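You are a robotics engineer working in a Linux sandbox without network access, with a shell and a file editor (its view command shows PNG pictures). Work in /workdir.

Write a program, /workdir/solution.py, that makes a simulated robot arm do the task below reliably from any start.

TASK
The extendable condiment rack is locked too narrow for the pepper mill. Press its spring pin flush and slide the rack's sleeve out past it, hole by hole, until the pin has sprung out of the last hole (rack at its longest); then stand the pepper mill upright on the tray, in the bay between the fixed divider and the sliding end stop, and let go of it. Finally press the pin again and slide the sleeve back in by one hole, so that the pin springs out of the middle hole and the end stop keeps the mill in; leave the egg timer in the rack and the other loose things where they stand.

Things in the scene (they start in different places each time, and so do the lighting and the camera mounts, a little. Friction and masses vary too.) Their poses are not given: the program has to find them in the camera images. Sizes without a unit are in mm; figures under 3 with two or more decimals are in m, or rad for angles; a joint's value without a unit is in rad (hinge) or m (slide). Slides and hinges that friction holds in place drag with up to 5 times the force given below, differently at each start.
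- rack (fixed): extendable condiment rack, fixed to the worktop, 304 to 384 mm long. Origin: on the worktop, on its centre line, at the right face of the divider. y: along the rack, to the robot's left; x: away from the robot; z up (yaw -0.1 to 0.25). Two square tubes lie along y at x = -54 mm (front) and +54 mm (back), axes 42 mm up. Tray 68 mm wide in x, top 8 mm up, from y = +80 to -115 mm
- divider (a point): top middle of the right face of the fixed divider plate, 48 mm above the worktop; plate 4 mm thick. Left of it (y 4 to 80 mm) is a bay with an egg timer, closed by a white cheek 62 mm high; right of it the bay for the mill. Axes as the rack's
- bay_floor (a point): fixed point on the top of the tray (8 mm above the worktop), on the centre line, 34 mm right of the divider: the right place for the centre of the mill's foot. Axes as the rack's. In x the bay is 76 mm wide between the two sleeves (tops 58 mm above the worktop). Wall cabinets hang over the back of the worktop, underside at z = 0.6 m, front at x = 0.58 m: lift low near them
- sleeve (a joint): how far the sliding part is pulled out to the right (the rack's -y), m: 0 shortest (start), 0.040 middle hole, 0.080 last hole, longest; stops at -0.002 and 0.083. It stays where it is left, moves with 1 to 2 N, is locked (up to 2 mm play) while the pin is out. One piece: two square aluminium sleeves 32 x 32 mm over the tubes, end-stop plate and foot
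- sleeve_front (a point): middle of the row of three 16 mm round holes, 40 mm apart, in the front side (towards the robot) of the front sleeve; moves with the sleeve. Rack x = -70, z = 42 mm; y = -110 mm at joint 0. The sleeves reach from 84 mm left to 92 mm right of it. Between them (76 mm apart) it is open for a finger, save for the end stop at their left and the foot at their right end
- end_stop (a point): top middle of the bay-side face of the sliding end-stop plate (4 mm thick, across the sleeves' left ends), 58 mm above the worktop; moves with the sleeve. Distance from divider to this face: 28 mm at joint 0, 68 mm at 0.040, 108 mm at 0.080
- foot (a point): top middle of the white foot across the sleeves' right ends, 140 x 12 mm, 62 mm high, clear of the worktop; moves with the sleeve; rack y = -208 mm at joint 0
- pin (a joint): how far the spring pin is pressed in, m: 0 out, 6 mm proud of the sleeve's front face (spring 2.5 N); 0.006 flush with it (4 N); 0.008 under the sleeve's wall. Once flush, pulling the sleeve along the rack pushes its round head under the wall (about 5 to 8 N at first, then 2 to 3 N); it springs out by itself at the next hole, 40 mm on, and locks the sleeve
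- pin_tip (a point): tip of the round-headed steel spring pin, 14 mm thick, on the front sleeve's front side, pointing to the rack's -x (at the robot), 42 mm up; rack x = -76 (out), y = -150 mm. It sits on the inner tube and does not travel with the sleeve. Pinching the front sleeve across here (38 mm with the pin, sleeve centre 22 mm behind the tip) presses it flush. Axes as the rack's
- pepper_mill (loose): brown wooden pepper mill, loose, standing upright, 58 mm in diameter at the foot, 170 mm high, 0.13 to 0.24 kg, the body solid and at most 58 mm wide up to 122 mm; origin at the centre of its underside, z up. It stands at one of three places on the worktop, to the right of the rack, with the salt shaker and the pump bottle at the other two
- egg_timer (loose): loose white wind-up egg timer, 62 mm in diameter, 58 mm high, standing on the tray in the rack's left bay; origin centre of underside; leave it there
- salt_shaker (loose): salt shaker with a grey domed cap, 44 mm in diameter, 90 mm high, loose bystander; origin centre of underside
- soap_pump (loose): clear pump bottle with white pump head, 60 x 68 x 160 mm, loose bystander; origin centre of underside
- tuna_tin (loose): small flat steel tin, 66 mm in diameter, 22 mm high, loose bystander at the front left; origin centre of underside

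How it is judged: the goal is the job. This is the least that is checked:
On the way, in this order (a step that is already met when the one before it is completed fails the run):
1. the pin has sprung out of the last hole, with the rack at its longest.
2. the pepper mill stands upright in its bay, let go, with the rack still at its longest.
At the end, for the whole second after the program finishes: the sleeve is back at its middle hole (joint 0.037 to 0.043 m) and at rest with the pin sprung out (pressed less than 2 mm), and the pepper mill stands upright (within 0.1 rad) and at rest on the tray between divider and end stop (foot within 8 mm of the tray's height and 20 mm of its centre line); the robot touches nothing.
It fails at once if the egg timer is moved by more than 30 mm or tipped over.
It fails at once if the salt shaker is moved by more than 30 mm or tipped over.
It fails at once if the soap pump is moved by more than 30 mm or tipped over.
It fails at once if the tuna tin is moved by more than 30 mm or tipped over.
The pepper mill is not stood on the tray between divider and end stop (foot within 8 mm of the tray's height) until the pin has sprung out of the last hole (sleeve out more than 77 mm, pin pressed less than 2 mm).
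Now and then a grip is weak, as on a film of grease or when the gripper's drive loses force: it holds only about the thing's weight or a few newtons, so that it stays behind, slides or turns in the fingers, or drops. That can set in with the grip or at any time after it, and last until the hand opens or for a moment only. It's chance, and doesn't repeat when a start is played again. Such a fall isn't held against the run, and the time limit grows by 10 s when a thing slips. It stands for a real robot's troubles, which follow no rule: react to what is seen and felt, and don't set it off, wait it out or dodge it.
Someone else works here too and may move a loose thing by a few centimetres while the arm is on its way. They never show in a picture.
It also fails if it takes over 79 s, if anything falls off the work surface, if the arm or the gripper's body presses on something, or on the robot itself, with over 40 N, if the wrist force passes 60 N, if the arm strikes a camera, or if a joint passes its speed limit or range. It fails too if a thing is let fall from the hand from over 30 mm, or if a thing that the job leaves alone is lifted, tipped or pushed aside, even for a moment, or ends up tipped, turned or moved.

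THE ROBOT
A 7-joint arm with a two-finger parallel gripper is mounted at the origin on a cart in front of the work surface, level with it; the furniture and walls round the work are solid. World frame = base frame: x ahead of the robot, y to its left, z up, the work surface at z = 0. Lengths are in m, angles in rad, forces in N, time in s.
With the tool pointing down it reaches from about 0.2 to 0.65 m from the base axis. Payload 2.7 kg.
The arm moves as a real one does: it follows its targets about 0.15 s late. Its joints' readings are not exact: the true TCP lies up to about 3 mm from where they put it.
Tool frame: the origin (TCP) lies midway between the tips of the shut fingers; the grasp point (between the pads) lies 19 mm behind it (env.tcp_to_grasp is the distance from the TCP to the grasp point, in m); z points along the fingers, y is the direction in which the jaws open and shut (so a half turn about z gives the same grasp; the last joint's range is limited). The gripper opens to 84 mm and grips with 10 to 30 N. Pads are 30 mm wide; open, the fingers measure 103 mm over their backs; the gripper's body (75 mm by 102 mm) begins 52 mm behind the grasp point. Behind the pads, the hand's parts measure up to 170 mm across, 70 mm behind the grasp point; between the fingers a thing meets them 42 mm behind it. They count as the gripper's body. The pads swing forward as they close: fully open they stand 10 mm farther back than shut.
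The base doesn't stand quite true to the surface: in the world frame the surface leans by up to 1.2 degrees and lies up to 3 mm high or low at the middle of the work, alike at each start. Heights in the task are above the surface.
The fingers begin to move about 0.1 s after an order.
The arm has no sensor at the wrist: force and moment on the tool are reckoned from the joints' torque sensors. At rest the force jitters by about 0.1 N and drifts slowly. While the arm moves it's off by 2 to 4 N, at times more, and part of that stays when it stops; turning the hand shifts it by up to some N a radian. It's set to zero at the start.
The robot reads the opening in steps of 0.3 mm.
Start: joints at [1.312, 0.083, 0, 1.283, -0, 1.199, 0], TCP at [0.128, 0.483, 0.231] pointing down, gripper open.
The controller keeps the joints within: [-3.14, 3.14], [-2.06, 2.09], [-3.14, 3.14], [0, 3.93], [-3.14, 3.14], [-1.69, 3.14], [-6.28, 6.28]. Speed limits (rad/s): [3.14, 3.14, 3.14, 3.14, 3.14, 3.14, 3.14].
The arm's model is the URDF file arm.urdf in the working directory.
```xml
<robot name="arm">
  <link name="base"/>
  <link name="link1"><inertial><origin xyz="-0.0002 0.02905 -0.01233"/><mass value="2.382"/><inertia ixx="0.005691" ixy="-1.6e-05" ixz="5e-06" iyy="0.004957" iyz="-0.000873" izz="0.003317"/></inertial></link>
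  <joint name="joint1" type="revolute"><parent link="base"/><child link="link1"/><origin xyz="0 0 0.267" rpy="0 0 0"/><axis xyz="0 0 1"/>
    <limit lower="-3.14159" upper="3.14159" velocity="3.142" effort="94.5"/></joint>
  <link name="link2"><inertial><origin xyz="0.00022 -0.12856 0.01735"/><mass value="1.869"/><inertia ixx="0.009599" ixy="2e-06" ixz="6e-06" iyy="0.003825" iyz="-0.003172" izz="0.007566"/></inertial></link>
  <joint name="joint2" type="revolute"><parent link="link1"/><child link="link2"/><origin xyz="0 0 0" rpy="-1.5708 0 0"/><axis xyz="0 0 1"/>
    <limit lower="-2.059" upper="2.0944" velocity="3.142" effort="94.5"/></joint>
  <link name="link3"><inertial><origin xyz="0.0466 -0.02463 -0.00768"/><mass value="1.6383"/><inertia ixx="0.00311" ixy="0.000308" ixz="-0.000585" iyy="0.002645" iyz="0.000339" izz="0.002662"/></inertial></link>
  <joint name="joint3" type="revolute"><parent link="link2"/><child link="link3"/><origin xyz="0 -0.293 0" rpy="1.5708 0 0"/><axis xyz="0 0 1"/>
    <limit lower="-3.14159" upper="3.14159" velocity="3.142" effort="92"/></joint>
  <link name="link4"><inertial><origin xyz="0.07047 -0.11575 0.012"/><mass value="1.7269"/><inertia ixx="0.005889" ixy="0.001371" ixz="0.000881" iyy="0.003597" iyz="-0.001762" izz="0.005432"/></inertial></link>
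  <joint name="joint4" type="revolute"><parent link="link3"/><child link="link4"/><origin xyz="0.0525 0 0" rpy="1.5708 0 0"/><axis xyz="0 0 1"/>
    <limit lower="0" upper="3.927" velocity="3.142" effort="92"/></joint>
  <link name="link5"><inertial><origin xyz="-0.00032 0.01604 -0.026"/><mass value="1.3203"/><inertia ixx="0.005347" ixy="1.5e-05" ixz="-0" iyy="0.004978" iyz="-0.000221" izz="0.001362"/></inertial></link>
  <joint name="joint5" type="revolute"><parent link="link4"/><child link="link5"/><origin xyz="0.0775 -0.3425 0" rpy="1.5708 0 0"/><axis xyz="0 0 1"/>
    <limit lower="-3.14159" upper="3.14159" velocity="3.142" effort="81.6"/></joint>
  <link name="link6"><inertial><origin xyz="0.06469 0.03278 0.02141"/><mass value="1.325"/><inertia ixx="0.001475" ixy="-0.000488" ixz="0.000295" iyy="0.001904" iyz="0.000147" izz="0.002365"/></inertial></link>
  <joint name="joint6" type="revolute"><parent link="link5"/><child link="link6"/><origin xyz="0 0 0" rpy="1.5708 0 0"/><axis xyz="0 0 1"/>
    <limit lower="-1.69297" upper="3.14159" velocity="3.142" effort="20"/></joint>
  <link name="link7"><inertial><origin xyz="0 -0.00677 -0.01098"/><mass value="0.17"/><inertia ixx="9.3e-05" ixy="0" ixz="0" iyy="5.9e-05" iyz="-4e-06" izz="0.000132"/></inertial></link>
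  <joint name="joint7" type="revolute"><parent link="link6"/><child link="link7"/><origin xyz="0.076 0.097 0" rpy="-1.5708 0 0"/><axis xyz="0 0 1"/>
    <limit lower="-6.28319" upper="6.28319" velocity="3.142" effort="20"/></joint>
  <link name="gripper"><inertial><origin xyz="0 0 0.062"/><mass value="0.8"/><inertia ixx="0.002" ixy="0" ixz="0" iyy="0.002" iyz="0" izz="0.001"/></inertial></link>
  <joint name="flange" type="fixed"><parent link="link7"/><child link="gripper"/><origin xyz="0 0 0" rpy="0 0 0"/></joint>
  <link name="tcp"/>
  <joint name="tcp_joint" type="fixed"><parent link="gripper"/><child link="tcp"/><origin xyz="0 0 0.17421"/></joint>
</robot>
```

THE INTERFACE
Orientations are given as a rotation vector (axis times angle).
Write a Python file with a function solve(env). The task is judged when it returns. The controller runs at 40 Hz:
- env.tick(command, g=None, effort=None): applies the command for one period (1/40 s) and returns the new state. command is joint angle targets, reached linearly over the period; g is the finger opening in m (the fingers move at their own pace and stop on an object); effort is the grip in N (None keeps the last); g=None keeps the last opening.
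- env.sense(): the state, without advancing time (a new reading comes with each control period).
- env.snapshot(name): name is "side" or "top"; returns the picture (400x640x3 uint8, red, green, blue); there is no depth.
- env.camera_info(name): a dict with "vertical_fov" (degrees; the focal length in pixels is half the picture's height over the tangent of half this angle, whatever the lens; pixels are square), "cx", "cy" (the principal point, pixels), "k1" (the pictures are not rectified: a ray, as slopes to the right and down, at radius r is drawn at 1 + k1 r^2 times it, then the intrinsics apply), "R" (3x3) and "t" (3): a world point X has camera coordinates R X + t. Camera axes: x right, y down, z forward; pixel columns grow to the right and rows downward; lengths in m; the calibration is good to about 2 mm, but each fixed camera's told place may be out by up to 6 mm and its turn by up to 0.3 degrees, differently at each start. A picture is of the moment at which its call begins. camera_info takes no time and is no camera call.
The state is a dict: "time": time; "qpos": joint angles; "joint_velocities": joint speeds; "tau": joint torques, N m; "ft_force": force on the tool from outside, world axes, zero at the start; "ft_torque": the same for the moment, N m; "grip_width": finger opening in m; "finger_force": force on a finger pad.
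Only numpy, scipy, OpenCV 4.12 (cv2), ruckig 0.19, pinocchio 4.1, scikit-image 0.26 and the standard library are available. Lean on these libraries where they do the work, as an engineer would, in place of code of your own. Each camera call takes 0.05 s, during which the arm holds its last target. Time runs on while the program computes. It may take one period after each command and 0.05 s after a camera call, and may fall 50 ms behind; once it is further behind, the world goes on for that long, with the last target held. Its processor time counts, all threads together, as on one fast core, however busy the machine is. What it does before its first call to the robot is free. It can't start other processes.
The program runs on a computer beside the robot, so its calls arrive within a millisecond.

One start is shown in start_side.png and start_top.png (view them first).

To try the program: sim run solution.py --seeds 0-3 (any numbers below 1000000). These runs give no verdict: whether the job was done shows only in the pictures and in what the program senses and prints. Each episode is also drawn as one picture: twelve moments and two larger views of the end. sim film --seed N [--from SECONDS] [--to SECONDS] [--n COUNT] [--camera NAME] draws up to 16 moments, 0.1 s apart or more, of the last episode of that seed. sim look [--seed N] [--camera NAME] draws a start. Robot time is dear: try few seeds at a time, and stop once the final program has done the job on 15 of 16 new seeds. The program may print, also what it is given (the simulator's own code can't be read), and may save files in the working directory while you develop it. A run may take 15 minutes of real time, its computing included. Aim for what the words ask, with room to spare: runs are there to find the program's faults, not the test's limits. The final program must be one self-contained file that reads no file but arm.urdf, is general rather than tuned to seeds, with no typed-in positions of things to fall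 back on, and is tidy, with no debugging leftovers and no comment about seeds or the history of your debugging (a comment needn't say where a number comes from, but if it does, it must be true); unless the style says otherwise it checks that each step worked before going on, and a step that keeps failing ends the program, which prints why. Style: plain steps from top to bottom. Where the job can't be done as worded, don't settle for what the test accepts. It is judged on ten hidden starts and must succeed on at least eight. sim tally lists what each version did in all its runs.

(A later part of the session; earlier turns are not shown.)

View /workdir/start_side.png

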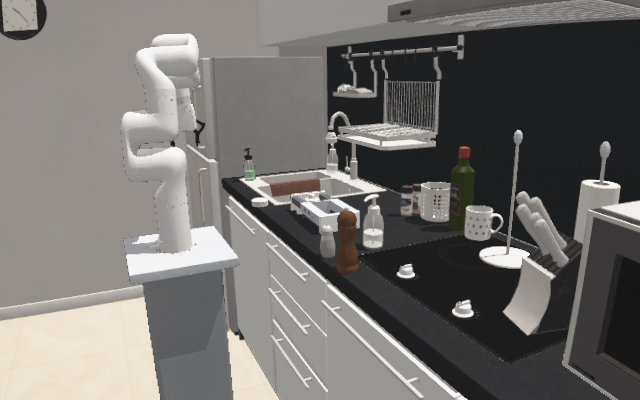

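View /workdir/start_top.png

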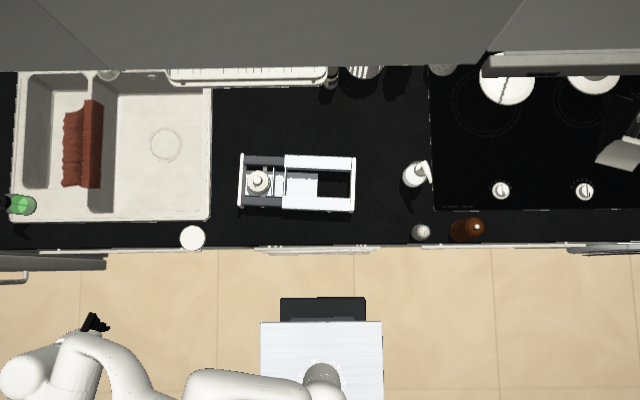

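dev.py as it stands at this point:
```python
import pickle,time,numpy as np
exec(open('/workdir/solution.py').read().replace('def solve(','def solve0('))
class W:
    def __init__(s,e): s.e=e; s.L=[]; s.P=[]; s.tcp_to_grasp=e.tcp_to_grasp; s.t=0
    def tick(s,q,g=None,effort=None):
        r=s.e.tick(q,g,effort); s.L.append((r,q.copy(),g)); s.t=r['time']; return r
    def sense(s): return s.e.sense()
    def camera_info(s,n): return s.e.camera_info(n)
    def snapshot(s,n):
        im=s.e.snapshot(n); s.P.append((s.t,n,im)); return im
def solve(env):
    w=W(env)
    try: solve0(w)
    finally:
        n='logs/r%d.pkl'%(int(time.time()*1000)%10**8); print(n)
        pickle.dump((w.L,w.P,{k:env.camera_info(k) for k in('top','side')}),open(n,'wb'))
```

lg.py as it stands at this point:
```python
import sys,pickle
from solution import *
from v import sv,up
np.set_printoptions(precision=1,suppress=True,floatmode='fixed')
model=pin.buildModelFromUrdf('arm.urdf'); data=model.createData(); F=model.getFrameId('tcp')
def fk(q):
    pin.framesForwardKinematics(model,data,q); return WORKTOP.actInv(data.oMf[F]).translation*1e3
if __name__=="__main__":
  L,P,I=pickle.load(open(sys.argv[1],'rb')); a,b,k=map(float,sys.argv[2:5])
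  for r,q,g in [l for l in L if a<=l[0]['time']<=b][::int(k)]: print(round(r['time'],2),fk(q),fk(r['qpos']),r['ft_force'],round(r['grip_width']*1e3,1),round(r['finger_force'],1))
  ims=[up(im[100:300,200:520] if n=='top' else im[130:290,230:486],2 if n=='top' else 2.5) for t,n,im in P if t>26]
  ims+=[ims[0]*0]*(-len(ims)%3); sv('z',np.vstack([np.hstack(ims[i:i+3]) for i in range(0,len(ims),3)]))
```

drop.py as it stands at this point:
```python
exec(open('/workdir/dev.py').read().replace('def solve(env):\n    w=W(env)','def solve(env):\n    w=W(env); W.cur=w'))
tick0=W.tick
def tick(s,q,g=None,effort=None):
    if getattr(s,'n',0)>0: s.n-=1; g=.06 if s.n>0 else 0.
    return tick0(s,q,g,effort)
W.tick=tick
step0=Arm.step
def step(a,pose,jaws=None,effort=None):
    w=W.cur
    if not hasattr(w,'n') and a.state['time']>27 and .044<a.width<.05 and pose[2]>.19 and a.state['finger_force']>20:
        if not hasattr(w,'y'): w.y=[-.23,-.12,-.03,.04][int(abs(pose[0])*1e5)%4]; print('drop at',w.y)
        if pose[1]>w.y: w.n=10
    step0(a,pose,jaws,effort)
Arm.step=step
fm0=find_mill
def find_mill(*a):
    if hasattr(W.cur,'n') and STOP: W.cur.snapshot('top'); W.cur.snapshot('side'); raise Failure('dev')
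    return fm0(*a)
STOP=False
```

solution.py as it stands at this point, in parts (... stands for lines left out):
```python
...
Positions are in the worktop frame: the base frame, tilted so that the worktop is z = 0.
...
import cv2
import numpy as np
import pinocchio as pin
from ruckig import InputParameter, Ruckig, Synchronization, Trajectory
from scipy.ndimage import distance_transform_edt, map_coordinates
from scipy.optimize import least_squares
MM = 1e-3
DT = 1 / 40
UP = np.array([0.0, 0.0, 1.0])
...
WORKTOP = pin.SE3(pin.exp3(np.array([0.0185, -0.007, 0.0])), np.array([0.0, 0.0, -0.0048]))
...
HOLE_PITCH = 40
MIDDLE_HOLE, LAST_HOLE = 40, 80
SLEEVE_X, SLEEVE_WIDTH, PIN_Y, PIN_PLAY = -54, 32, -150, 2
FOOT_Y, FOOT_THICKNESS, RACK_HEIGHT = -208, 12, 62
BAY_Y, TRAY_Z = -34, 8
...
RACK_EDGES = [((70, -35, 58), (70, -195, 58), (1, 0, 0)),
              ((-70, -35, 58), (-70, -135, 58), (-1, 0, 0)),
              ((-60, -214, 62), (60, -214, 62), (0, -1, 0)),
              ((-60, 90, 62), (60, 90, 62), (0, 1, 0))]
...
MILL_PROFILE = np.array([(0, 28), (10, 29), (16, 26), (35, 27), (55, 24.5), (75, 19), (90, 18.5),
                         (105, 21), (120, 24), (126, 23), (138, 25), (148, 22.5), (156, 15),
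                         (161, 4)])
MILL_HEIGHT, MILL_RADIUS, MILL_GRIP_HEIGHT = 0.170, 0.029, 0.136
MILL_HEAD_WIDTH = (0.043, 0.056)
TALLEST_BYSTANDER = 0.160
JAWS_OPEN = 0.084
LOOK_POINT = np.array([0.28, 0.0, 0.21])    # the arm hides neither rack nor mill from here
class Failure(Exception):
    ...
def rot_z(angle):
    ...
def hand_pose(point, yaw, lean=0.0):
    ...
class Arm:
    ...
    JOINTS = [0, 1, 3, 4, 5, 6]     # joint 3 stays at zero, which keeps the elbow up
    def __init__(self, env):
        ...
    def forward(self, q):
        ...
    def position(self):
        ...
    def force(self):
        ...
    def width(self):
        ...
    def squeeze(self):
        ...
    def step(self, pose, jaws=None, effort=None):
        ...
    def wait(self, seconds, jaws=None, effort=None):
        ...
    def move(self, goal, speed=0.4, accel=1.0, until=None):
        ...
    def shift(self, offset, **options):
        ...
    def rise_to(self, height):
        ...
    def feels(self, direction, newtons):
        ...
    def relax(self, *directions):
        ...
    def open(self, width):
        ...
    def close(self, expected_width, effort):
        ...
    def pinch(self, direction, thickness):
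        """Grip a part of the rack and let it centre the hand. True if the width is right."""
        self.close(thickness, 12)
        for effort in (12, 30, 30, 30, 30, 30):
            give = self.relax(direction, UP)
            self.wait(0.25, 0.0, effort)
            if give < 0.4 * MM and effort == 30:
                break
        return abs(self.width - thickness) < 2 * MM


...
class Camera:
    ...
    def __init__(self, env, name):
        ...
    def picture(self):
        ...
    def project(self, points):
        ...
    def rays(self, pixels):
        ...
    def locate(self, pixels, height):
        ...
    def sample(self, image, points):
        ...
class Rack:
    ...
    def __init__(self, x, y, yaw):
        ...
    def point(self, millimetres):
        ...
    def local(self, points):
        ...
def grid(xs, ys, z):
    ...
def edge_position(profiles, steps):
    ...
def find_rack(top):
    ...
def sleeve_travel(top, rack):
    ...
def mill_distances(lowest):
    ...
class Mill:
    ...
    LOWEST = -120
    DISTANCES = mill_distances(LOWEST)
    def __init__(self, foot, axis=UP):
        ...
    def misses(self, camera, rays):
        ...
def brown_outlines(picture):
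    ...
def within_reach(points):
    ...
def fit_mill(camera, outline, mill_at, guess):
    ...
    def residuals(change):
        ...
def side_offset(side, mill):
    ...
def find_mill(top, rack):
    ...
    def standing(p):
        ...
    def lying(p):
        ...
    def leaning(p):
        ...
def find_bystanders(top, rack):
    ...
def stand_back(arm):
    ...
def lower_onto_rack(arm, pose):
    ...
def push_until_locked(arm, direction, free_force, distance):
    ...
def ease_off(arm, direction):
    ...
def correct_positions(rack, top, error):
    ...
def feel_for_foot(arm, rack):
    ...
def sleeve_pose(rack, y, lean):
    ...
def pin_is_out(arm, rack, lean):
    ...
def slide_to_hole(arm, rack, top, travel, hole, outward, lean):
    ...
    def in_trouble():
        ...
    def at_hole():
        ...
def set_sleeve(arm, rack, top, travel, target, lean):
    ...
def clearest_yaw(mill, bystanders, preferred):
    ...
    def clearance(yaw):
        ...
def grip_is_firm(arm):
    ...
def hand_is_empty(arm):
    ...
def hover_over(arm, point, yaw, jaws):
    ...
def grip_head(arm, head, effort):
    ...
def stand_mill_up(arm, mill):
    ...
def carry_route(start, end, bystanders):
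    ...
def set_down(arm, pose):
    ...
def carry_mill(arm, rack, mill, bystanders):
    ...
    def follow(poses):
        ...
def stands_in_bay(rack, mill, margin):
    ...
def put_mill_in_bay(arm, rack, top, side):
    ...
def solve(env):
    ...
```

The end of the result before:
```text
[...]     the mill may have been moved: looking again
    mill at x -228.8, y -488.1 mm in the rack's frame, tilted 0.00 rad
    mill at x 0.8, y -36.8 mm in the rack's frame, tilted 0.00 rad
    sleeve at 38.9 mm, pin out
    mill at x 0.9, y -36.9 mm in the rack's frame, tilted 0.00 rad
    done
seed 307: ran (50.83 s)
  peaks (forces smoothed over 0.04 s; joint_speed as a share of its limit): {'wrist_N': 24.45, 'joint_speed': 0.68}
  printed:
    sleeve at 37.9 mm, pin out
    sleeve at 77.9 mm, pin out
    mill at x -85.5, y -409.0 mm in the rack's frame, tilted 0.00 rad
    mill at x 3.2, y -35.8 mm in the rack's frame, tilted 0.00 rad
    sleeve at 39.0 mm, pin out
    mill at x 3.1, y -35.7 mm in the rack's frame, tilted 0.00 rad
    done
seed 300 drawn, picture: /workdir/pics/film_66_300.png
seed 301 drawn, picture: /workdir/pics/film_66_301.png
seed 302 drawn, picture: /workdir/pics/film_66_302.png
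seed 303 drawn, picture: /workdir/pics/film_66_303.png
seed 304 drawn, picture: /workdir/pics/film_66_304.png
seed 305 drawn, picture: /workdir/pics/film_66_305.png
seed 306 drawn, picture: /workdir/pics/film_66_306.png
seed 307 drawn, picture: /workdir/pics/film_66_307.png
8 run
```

```bash
cd /workdir; sim run solution.py --seeds 308-315 | grep -v drawn; sim tally | tail -2; python - <<'E'
import cv2,glob,numpy as np,os
o=[]
for s in range(300,316):
    im=cv2.imread(max(glob.glob('pics/film_*_%d.png'%s),key=os.path.getmtime)); x=cv2.resize(im[800:980,160:480],None,fx=1.4,fy=1.4,interpolation=cv2.INTER_CUBIC); cv2.putText(x,str(s),(4,16),0,.5,(0,255,255)); o.append(x)
cv2.imwrite('pics/z.png',np.vstack([np.hstack(o[i:i+4]) for i in range(0,16,4)]))
E
```

View /workdir/pics/z.png

```text
seed 308: ran (51.17 s, 0.09 s of it while the program computed)
  peaks (forces smoothed over 0.04 s; joint_speed as a share of its limit): {'wrist_N': 22.72, 'joint_speed': 0.7}; upsets: ['pepper_mill was moved 21 mm at 1.6 s']
  printed:
    sleeve at 38.1 mm, pin out
    sleeve at 77.9 mm, pin out
    mill at x -3.6, y -418.6 mm in the rack's frame, tilted 0.00 rad
    mill at x 1.1, y -35.4 mm in the rack's frame, tilted 0.00 rad
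    sleeve at 38.7 mm, pin out
    mill at x 1.1, y -35.3 mm in the rack's frame, tilted 0.00 rad
    done
seed 309: ran (50.88 s, 0.08 s of it while the program computed)
  peaks (forces smoothed over 0.04 s; joint_speed as a share of its limit): {'wrist_N': 56.37, 'joint_speed': 0.72}
  printed:
    sleeve at 38.5 mm, pin out
    sleeve at 78.4 mm, pin out
    mill at x 0.7, y -376.0 mm in the rack's frame, tilted 0.00 rad
    mill at x 1.1, y -34.1 mm in the rack's frame, tilted 0.00 rad
    sleeve at 39.3 mm, pin out
    mill at x 1.1, y -33.9 mm in the rack's frame, tilted 0.00 rad
    done
seed 310: ran (50.53 s)
  peaks (forces smoothed over 0.04 s; joint_speed as a share of its limit): {'wrist_N': 20.52, 'joint_speed': 0.68}
  printed:
    sleeve at 38.9 mm, pin out
    sleeve at 78.8 mm, pin out
    mill at x -201.8, y -407.2 mm in the rack's frame, tilted 0.00 rad
    mill at x 2.2, y -36.1 mm in the rack's frame, tilted 0.00 rad
    sleeve at 39.6 mm, pin out
    mill at x 2.3, y -36.2 mm in the rack's frame, tilted 0.00 rad
    done
seed 311: ran (50.48 s, 0.07 s of it while the program computed)
  peaks (forces smoothed over 0.04 s; joint_speed as a share of its limit): {'wrist_N': 27.93, 'joint_speed': 0.7}
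  printed:
    sleeve at 38.8 mm, pin out
    sleeve at 78.8 mm, pin out
    mill at x -34.4, y -410.9 mm in the rack's frame, tilted 0.00 rad
    mill at x 0.9, y -34.4 mm in the rack's frame, tilted 0.00 rad
    sleeve at 39.9 mm, pin out
    mill at x 1.2, y -34.3 mm in the rack's frame, tilted 0.00 rad
    done
seed 312: ran (50.76 s, 0.06 s of it while the program computed)
  peaks (forces smoothed over 0.04 s; joint_speed as a share of its limit): {'wrist_N': 26.68, 'joint_speed': 0.73}; upsets: ['pepper_mill was moved 31 mm at 1.8 s']
  printed:
    sleeve at 38.2 mm, pin out
    sleeve at 78.0 mm, pin out
    mill at x -118.0, y -382.6 mm in the rack's frame, tilted 0.00 rad
    mill at x 1.3, y -35.2 mm in the rack's frame, tilted 0.00 rad
    sleeve at 38.8 mm, pin out
    mill at x 1.4, y -35.3 mm in the rack's frame, tilted 0.00 rad
    done
seed 313: ran (50.78 s, 0.05 s of it while the program computed)
  peaks (forces smoothed over 0.04 s; joint_speed as a share of its limit): {'wrist_N': 23.75, 'joint_speed': 0.71}; upsets: ['pepper_mill was moved 16 mm at 1.5 s']
  printed:
    sleeve at 38.9 mm, pin out
    sleeve at 78.7 mm, pin out
    mill at x -19.5, y -397.4 mm in the rack's frame, tilted 0.00 rad
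    mill at x 0.8, y -34.5 mm in the rack's frame, tilted 0.00 rad
    sleeve at 39.6 mm, pin out
    mill at x 0.8, y -34.4 mm in the rack's frame, tilted 0.00 rad
    done
seed 314: ran (50.55 s)
  peaks (forces smoothed over 0.04 s; joint_speed as a share of its limit): {'wrist_N': 19.88, 'joint_speed': 0.69}; upsets: ['pepper_mill was moved 18 mm at 1.6 s']
  printed:
    sleeve at 37.9 mm, pin out
    sleeve at 77.7 mm, pin out
    mill at x -34.7, y -387.4 mm in the rack's frame, tilted 0.00 rad
    mill at x 1.4, y -35.2 mm in the rack's frame, tilted 0.00 rad
    sleeve at 38.9 mm, pin out
    mill at x 1.4, y -35.2 mm in the rack's frame, tilted 0.00 rad
    done
seed 315: ran (52.3 s)
  peaks (forces smoothed over 0.04 s; joint_speed as a share of its limit): {'wrist_N': 25.37, 'joint_speed': 0.68}
  printed:
    sleeve at 38.7 mm, pin out
    sleeve at 78.6 mm, pin out
    mill at x -225.9, y -497.2 mm in the rack's frame, tilted 0.00 rad
    mill at x 3.1, y -36.8 mm in the rack's frame, tilted 0.00 rad
    sleeve at 39.4 mm, pin out
    mill at x 3.1, y -36.8 mm in the rack's frame, tilted 0.00 rad
    done
8 run
version 12, cap.py: 24 runs, on seeds 200-223; peak wrist force 0 N, highest fall 0 mm, largest shift of a thing to be left alone 0 mm
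version 13, solution.py as it stands: 16 runs, on seeds 300-315; peak wrist force 56 N, highest fall 0 mm, largest shift of a thing to be left alone 0 mm
```

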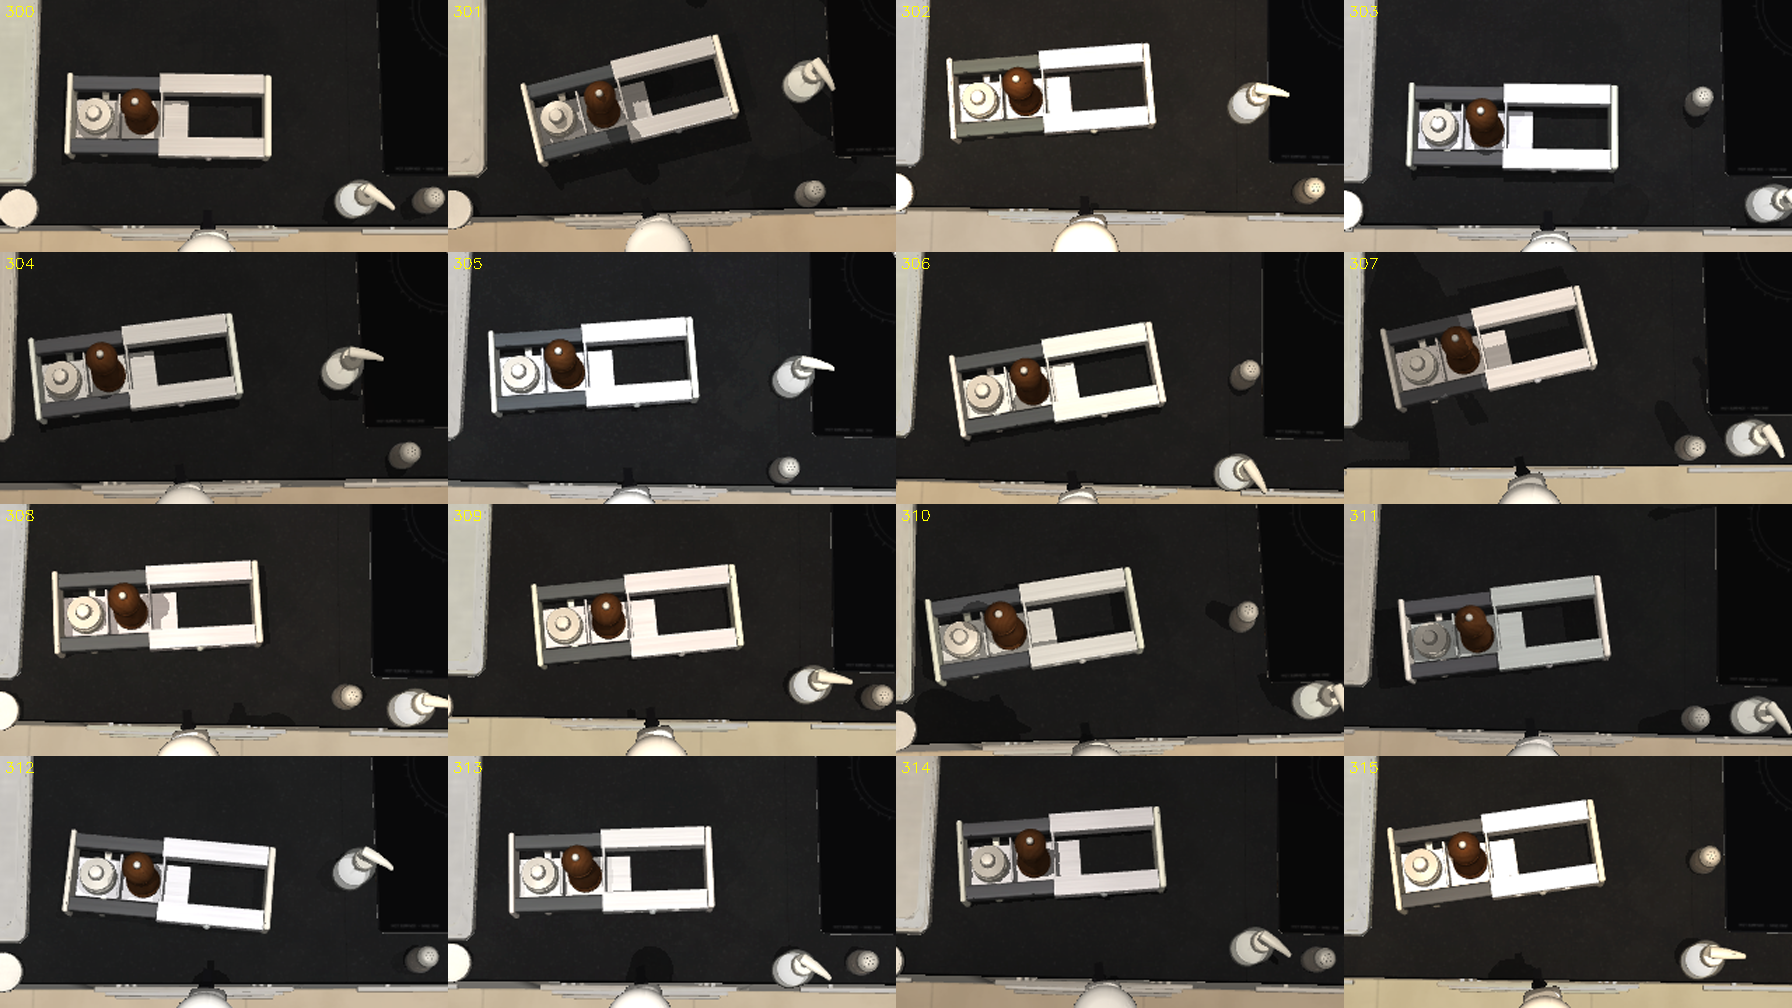

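```bash
cd /workdir; sim run dev.py --seeds 309 | head -3; cat > pk.py <<'E'
import sys,pickle,glob,os
from lg import *
f=max(glob.glob('logs/r*.pkl'),key=os.path.getmtime); L,P,I=pickle.load(open(f,'rb'))
F_=np.array([l[0]['ft_force'] for l in L]); i=np.linalg.norm(F_,axis=1).argmax()
for r,q,g in L[i-14:i+45:2]: print(round(r['time'],2),fk(q),fk(r['qpos']),r['ft_force'],round(r['grip_width']*1e3,1),round(r['finger_force'],1),g)
E
python pk.py
```

```text
seed 309: ran (50.83 s)
  peaks (forces smoothed over 0.04 s; joint_speed as a share of its limit): {'wrist_N': 56.42, 'joint_speed': 0.72}
  printed:
11.07 [486.0 -40.7  27.0] [482.6 -41.3  26.8] [-17.9  -1.6  18.3] 44.5 9.9 0.0
11.12 [482.6 -41.1  26.8] [482.6 -41.3  26.8] [-17.8  -1.6  18.2] 44.5 9.9 None
11.18 [482.6 -41.1  26.8] [482.3 -41.4  26.8] [-17.6  -1.5  18.7] 43.9 9.8 0.0
11.22 [482.6 -41.1  26.8] [481.5 -41.5  26.9] [-17.5  -0.5  21.0] 42.5 9.7 0.0
11.28 [482.6 -41.1  26.8] [480.6 -41.6  26.9] [-18.5  -0.8  19.3] 40.5 10.1 0.0
11.32 [482.6 -41.1  26.8] [480.0 -41.8  26.9] [-18.9  -1.3  18.7] 39.0 10.1 0.0
11.38 [482.6 -41.1  26.8] [479.7 -41.8  26.8] [-19.1  -1.4  19.1] 38.5 10.2 0.0
11.43 [479.6 -41.5  26.8] [478.2 -42.0  26.7] [-44.7  -5.7  48.1] 34.2 25.2 0.0
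11.47 [479.6 -41.5  26.8] [476.7 -42.5  26.9] [-25.8  -1.4  21.4] 31.9 28.1 0.0
11.53 [479.6 -41.5  26.8] [476.5 -42.5  26.8] [-21.1  -2.1  21.2] 31.9 28.1 0.0
11.57 [479.6 -41.5  26.8] [476.5 -42.6  26.9] [-18.4  -2.3  19.2] 31.6 28.2 0.0
11.62 [479.6 -41.5  26.8] [476.6 -42.6  26.9] [-17.3  -2.4  18.2] 31.6 28.5 0.0
11.68 [476.5 -41.9  26.9] [476.6 -42.6  26.9] [-16.8  -2.4  18.4] 31.6 28.5 None
11.72 [476.5 -41.9  26.9] [476.4 -42.6  26.9] [-11.3  -1.8  12.3] 31.6 28.7 0.0
11.78 [476.5 -41.9  26.9] [476.2 -42.6  26.9] [-3.4 -2.1  4.6] 31.6 29.3 0.0
11.82 [476.5 -41.9  26.9] [476.2 -42.6  26.9] [ 0.6 -1.8  2.5] 31.6 29.5 0.0
11.88 [476.5 -41.9  26.9] [476.3 -42.6  26.9] [ 2.5 -2.0  1.2] 31.6 29.6 0.0
11.93 [476.5 -41.9  26.9] [476.3 -42.5  26.9] [ 2.9 -2.2  1.0] 31.6 29.6 0.0
11.97 [476.2 -41.9  26.9] [476.3 -42.5  26.9] [ 3.1 -2.2  1.1] 31.6 29.7 0.0
12.03 [476.2 -41.9  26.9] [476.2 -42.5  26.9] [ 4.3 -1.9 -0.1] 31.6 29.6 0.0
12.07 [476.2 -41.9  26.9] [476.2 -42.5  26.9] [ 4.9 -2.1 -0.3] 31.6 29.6 0.0
12.12 [476.2 -41.9  26.9] [476.2 -42.5  26.9] [ 5.2 -2.0 -0.4] 31.6 29.6 0.0
12.18 [476.2 -41.9  26.9] [476.2 -42.5  26.9] [ 5.2 -2.0 -0.5] 31.6 29.7 0.0
12.22 [476.2 -41.9  26.9] [476.2 -42.5  26.9] [ 5.3 -2.1 -0.6] 31.6 29.7 None
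12.28 [476.2 -42.0  26.9] [476.2 -42.5  26.9] [ 5.3 -2.0 -0.4] 31.6 29.7 None
12.32 [476.2 -42.4  26.9] [476.2 -42.5  26.9] [ 5.2 -1.8 -0.3] 31.6 29.7 None
12.38 [476.4 -43.3  26.9] [476.2 -42.6  26.9] [ 4.9 -1.0  0.1] 31.6 29.9 None
12.43 [476.5 -44.6  26.9] [476.2 -42.6  26.9] [4.5 1.1 0.8] 31.6 30.3 None
12.47 [476.7 -46.3  26.9] [476.2 -42.7  26.9] [3.6 4.1 2.2] 31.6 31.2 None
12.53 [477.0 -48.0  26.9] [476.3 -42.9  26.9] [2.9 5.4 2.3] 31.6 32.1 None
```

```bash
cd /workdir; python - <<'E'
s=open('/workdir/solution.py').read()
a=s.index("        self.close(thickness, 12)"); b=s.index("        return abs(self.width - thickness)")
s=s[:a]+'''        self.close(thickness, 10)
        for effort in (10, 30):     # full force only once centred, or one pad would take it all
            for _ in range(10):
                self.wait(0.2, 0.0, effort)
                if self.relax(direction, UP) < 0.4 * MM:
                    break
'''+s[b:]
open('/workdir/solution.py','w').write(s)
E
sim run dev.py --seeds 309 | head -12; python pk.py | head -16
```

```text
seed 309: ran (51.13 s)
  peaks (forces smoothed over 0.04 s; joint_speed as a share of its limit): {'wrist_N': 25.0, 'joint_speed': 0.72}
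  printed:
    sleeve at 38.5 mm, pin out
    sleeve at 78.4 mm, pin out
    mill at x 0.7, y -376.0 mm in the rack's frame, tilted 0.00 rad
    mill at x 1.0, y -33.9 mm in the rack's frame, tilted 0.00 rad
    sleeve at 39.3 mm, pin out
    mill at x 1.0, y -33.9 mm in the rack's frame, tilted 0.00 rad
    done
    logs/r20208194.pkl
seed 309 drawn, picture: /workdir/pics/film_76_309.png
11.62 [481.0 -41.3  27.0] [480.8 -41.6  26.9] [-15.3  -2.1  15.9] 41.0 8.4 None
11.68 [481.0 -41.3  27.0] [480.4 -41.7  26.9] [-14.4  -2.1  16.2] 40.2 8.3 0.0
11.72 [481.0 -41.3  27.0] [479.7 -41.8  27.0] [-15.2  -2.1  16.0] 38.8 8.4 0.0
11.78 [481.0 -41.3  27.0] [479.1 -41.9  27.0] [-16.3  -2.5  16.6] 37.3 8.5 0.0
11.82 [481.0 -41.3  27.0] [478.7 -42.0  27.0] [-15.7  -2.2  16.8] 36.8 8.6 0.0
11.88 [478.7 -41.6  27.0] [478.5 -42.0  27.0] [-15.1  -2.3  16.6] 36.2 8.5 0.0
11.93 [478.7 -41.6  27.0] [477.9 -42.1  27.1] [-15.6  -2.7  16.9] 35.1 8.5 0.0
11.97 [478.7 -41.6  27.0] [477.2 -42.2  27.2] [-16.0  -2.3  17.5] 33.6 8.6 0.0
12.03 [478.7 -41.6  27.0] [476.8 -42.2  27.3] [-15.8  -2.1  17.5] 32.8 8.7 0.0
12.07 [476.6 -41.9  27.3] [476.6 -42.2  27.4] [-13.6  -2.2  15.1] 32.5 8.9 None
12.12 [476.6 -41.9  27.3] [476.4 -42.3  27.4] [-9.6 -1.7 11.0] 32.2 9.1 0.0
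12.18 [476.6 -41.9  27.3] [476.3 -42.3  27.4] [-3.5 -1.9  4.4] 32.2 9.6 0.0
12.22 [476.6 -41.9  27.3] [476.3 -42.3  27.4] [-0.8 -2.1  2.4] 32.2 9.7 0.0
12.28 [476.6 -41.9  27.3] [476.3 -42.3  27.4] [ 0.6 -2.1  1.9] 32.2 9.8 0.0
12.32 [476.3 -41.9  27.4] [476.3 -42.3  27.6] [ 0.2 -1.9  3.8] 31.3 38.0 0.0
12.38 [476.3 -41.9  27.4] [476.3 -42.3  27.6] [ 2.3 -1.4  1.7] 31.3 37.1 0.0
```

```bash
cd /workdir; cat > slip.py <<'E'
exec(open('/workdir/dev.py').read())
step0=Arm.step; st={'n':0,'hold':0,'done':set()}
def step(a,pose,jaws=None,effort=None):
    on=abs(a.width-.0315)<.001 and a.squeeze>20
    st['n']=st['n']+1 if on else 0
    key=round(pose[4],1)
    if st['n']==38 and key not in st['done']: st['done'].add(key); jaws=.034; print('forced slip at',a.state['time'])
    step0(a,pose,jaws,effort)
Arm.step=step
E
sim run slip.py --seeds 2 | grep -v drawn; sim run drop.py --seeds 6 | grep -v drawn
```

```text
seed 2: ran (63.75 s)
  peaks (forces smoothed over 0.04 s; joint_speed as a share of its limit): {'wrist_N': 23.68, 'joint_speed': 0.73}; upsets: ['pepper_mill was moved 19 mm at 1.9 s']
  printed:
    forced slip at 12.7
    the sleeve sticks or the grip on it is weak
    sleeve at 16.9 mm, pin in
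    sleeve at 39.0 mm, pin out
    sleeve at 78.8 mm, pin out
    mill at x 66.6, y -388.7 mm in the rack's frame, tilted 0.00 rad
    mill at x 0.9, y -34.5 mm in the rack's frame, tilted 0.00 rad
    forced slip at 50.225
    the sleeve sticks or the grip on it is weak
    sleeve at 62.0 mm, pin in
    sleeve at 39.8 mm, pin out
    mill at x 1.0, y -34.4 mm in the rack's frame, tilted 0.00 rad
    done
    logs/r20298225.pkl
1 run
seed 6: ran (68.0 s, 0.05 s of it while the program computed)
  peaks (forces smoothed over 0.04 s; joint_speed as a share of its limit): {'wrist_N': 18.69, 'joint_speed': 0.71}
  printed:
    sleeve at 38.7 mm, pin out
    sleeve at 78.6 mm, pin out
    mill at x -19.0, y -382.2 mm in the rack's frame, tilted 0.00 rad
    drop at -0.03
    the mill has slipped out of the hand
    mill at x -1.6, y -151.8 mm in the rack's frame, tilted 0.00 rad
    mill at x 2.8, y -37.9 mm in the rack's frame, tilted 0.00 rad
    the mill may have been moved: looking again
    mill at x 2.7, y -37.9 mm in the rack's frame, tilted 0.00 rad
    mill at x 0.3, y -33.8 mm in the rack's frame, tilted 0.00 rad
    sleeve at 39.5 mm, pin out
    mill at x 0.3, y -33.8 mm in the rack's frame, tilted 0.00 rad
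    done
    logs/r20394346.pkl
1 run
```

```bash
cd /workdir; for r in 400-407 408-415; do sim run solution.py --seeds $r | grep -v -e drawn -e printed | sed "s/(forces smoothed.*limit)//; s/ mm in the rack's frame//"; done; sim tally | tail -1; python - <<'E'
import cv2,glob,numpy as np,os
o=[]
for s in range(400,416):
    im=cv2.imread(max(glob.glob('pics/film_*_%d.png'%s),key=os.path.getmtime)); x=cv2.resize(im[800:980,160:480],None,fx=1.4,fy=1.4,interpolation=cv2.INTER_CUBIC); cv2.putText(x,str(s),(4,16),0,.5,(0,255,255)); o.append(x)
cv2.imwrite('pics/z.png',np.vstack([np.hstack(o[i:i+4]) for i in range(0,16,4)]))
E
grep -n -i -e seed -e DEV -e 'open(' solution.py; wc -l solution.py
```

View /workdir/pics/z.png

```text
seed 400: ran (51.28 s, 0.06 s of it while the program computed)
  peaks : {'wrist_N': 21.03, 'joint_speed': 0.71}
    sleeve at 39.3 mm, pin out
    sleeve at 79.3 mm, pin out
    mill at x -121.0, y -395.2, tilted 0.00 rad
    mill at x -0.5, y -33.6, tilted 0.00 rad
    sleeve at 40.0 mm, pin out
    mill at x -0.3, y -33.4, tilted 0.00 rad
    done
seed 401: ran (50.54 s, 0.07 s of it while the program computed)
  peaks : {'wrist_N': 20.65, 'joint_speed': 0.69}; upsets: ['pepper_mill was moved 19 mm at 2.1 s']
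    sleeve at 38.7 mm, pin out
    sleeve at 78.5 mm, pin out
    mill at x -74.8, y -394.5, tilted 0.00 rad
    mill at x -0.1, y -34.0, tilted 0.00 rad
    sleeve at 39.7 mm, pin out
    mill at x 0.2, y -33.8, tilted 0.00 rad
    done
seed 402: ran (50.54 s, 0.07 s of it while the program computed)
  peaks : {'wrist_N': 27.08, 'joint_speed': 0.71}; upsets: ['pepper_mill was moved 20 mm at 1.5 s']
    sleeve at 37.6 mm, pin out
    sleeve at 78.7 mm, pin out
    mill at x -128.6, y -394.8, tilted 0.00 rad
    mill at x 1.7, y -36.5, tilted 0.00 rad
    sleeve at 39.6 mm, pin out
    mill at x 1.6, y -36.4, tilted 0.00 rad
    done
seed 403: ran (54.3 s, 0.07 s of it while the program computed)
  peaks : {'wrist_N': 18.31, 'joint_speed': 0.68}; upsets: ['pepper_mill was moved 28 mm at 28.6 s']
    sleeve at 38.1 mm, pin out
    sleeve at 77.9 mm, pin out
    mill at x -226.1, y -384.5, tilted 0.00 rad
    the mill may have been moved: looking again
    mill at x -208.7, y -363.1, tilted 0.00 rad
    mill at x 1.5, y -36.3, tilted 0.00 rad
    sleeve at 39.1 mm, pin out
    mill at x 1.7, y -36.2, tilted 0.00 rad
    done
seed 404: ran (64.08 s)
  peaks : {'wrist_N': 18.93, 'joint_speed': 0.71}; upsets: ['pepper_mill was moved 27 mm at 29.1 s']
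    sleeve at 37.7 mm, pin out
    sleeve at 77.5 mm, pin out
    mill at x -174.1, y -493.4, tilted 0.00 rad
    the mill may have been moved: looking again
    mill at x -158.3, y -514.4, tilted 0.00 rad
    the grip on the mill is weak: putting it back
    mill at x -158.4, y -514.4, tilted 0.00 rad
    mill at x 2.1, y -35.5, tilted 0.00 rad
    sleeve at 38.6 mm, pin out
    mill at x 2.0, y -35.7, tilted 0.00 rad
    done
seed 405: ran (52.28 s, 0.06 s of it while the program computed)
  peaks : {'wrist_N': 23.89, 'joint_speed': 0.69}
    sleeve at 38.5 mm, pin out
    sleeve at 78.6 mm, pin out
    mill at x -258.0, y -453.6, tilted 0.00 rad
    mill at x 2.0, y -35.1, tilted 0.00 rad
    sleeve at 39.6 mm, pin out
    mill at x 1.9, y -35.1, tilted 0.00 rad
    done
seed 406: ran (49.7 s)
  peaks : {'wrist_N': 20.48, 'joint_speed': 0.72}
    sleeve at 38.3 mm, pin out
    sleeve at 78.1 mm, pin out
    mill at x -135.4, y -360.0, tilted 0.00 rad
    mill at x 1.0, y -34.6, tilted 0.00 rad
    sleeve at 39.0 mm, pin out
    mill at x 0.8, y -34.6, tilted 0.00 rad
    done
seed 407: ran (49.83 s)
  peaks : {'wrist_N': 24.86, 'joint_speed': 0.72}
    sleeve at 38.9 mm, pin out
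    sleeve at 78.8 mm, pin out
    mill at x -158.4, y -370.6, tilted 0.00 rad
    mill at x 2.6, y -35.6, tilted 0.00 rad
    sleeve at 39.8 mm, pin out
    mill at x 2.6, y -35.5, tilted 0.00 rad
    done
8 run
seed 408: ran (50.8 s, 0.05 s of it while the program computed)
  peaks : {'wrist_N': 18.24, 'joint_speed': 0.73}; upsets: ['pepper_mill was moved 26 mm at 1.5 s']
    sleeve at 38.8 mm, pin out
    sleeve at 78.9 mm, pin out
    mill at x 67.2, y -390.3, tilted 0.00 rad
    mill at x 1.4, y -33.5, tilted 0.00 rad
    sleeve at 39.7 mm, pin out
    mill at x 1.4, y -33.6, tilted 0.00 rad
    done
seed 409: ran (51.94 s, 0.07 s of it while the program computed)
  peaks : {'wrist_N': 26.64, 'joint_speed': 0.7}
    sleeve at 38.3 mm, pin out
    sleeve at 78.1 mm, pin out
    mill at x -233.1, y -463.9, tilted 0.00 rad
    mill at x 0.6, y -36.6, tilted 0.00 rad
    sleeve at 39.2 mm, pin out
    mill at x 0.8, y -36.0, tilted 0.00 rad
    done
seed 410: ran (51.0 s, 0.07 s of it while the program computed)
  peaks : {'wrist_N': 17.11, 'joint_speed': 0.7}
    sleeve at 38.5 mm, pin out
    sleeve at 78.4 mm, pin out
    mill at x -28.3, y -430.9, tilted 0.00 rad
    mill at x 2.6, y -34.3, tilted 0.00 rad
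    sleeve at 39.5 mm, pin out
    mill at x 2.7, y -34.0, tilted 0.00 rad
    done
seed 411: ran (60.71 s, 0.06 s of it while the program computed)
  peaks : {'wrist_N': 18.71, 'joint_speed': 0.69}; upsets: ['pepper_mill was moved 29 mm at 29.3 s']
    sleeve at 38.7 mm, pin out
    sleeve at 78.6 mm, pin out
    mill at x -176.7, y -399.3, tilted 0.00 rad
    the mill may have been moved: looking again
    mill at x -204.4, y -392.1, tilted 0.00 rad
    mill at x 1.7, y -28.1, tilted 0.00 rad
    mill at x 0.1, y -34.5, tilted 0.00 rad
    sleeve at 39.6 mm, pin out
    mill at x 0.2, y -34.4, tilted 0.00 rad
    done
seed 412: ran (50.45 s)
  peaks : {'wrist_N': 17.23, 'joint_speed': 0.72}
    sleeve at 38.0 mm, pin out
    sleeve at 77.8 mm, pin out
    mill at x -110.4, y -407.2, tilted 0.00 rad
    mill at x 1.0, y -35.2, tilted 0.00 rad
    sleeve at 38.8 mm, pin out
    mill at x 0.9, y -35.3, tilted 0.00 rad
    done
seed 413: ran (50.15 s)
  peaks : {'wrist_N': 24.3, 'joint_speed': 0.73}; upsets: ['pepper_mill was moved 29 mm at 1.7 s']
    sleeve at 39.1 mm, pin out
    sleeve at 79.1 mm, pin out
    mill at x 56.7, y -415.6, tilted 0.00 rad
    mill at x 3.8, y -33.2, tilted 0.00 rad
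    sleeve at 40.0 mm, pin out
    mill at x 3.8, y -33.1, tilted 0.00 rad
    done
seed 414: ran (51.03 s)
  peaks : {'wrist_N': 20.99, 'joint_speed': 0.7}
    sleeve at 38.4 mm, pin out
    sleeve at 78.5 mm, pin out
    mill at x -29.5, y -398.2, tilted 0.00 rad
    mill at x 1.2, y -34.4, tilted 0.00 rad
    sleeve at 39.2 mm, pin out
    mill at x 1.1, y -34.4, tilted 0.00 rad
    done
seed 415: ran (50.78 s)
  peaks : {'wrist_N': 21.86, 'joint_speed': 0.69}
    sleeve at 38.4 mm, pin out
    sleeve at 78.1 mm, pin out
    mill at x -35.7, y -421.0, tilted 0.00 rad
    mill at x 0.4, y -35.5, tilted 0.00 rad
    sleeve at 39.4 mm, pin out
    mill at x 0.4, y -35.4, tilted 0.00 rad
    done
8 run
version 15, solution.py as it stands: 16 runs, on seeds 400-415; peak wrist force 27 N, highest fall 0 mm, largest shift of a thing to be left alone 0 mm
149:    def open(self, width):
451:        arm.open(0.04)
469:    arm.open(0.06)
500:    arm.open(0.06)
664:        arm.open(max(arm.width, 0.07))
692 solution.py
```

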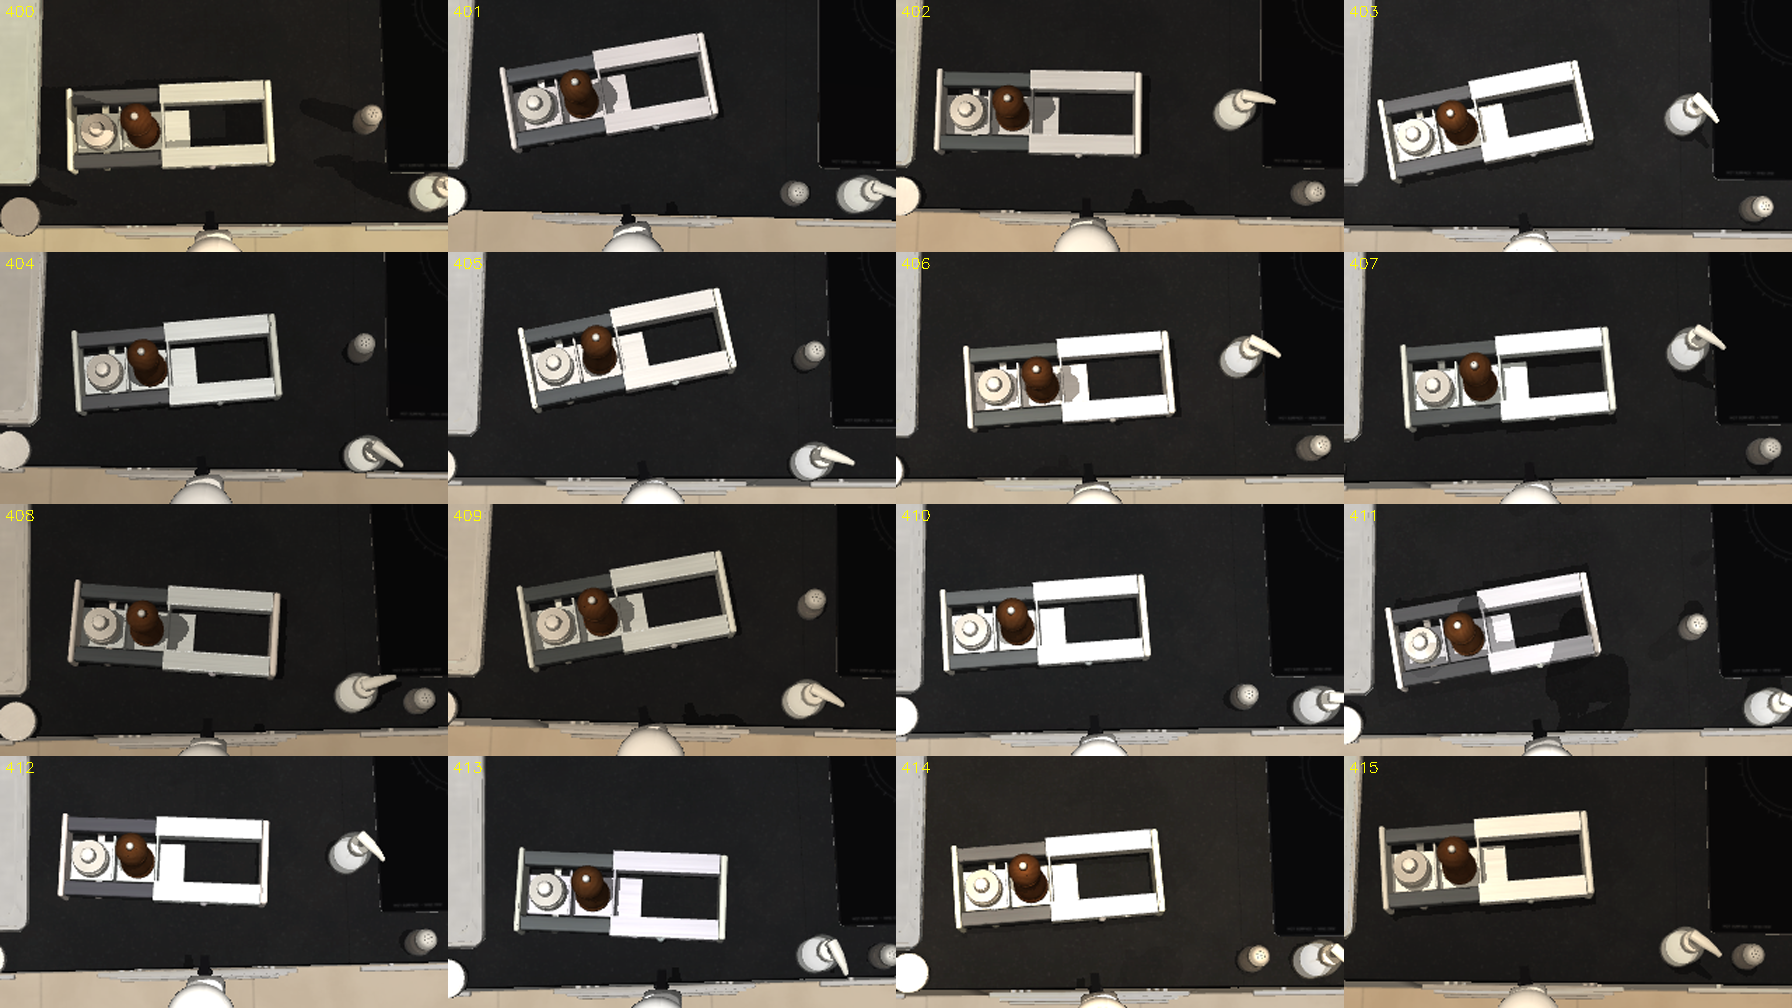

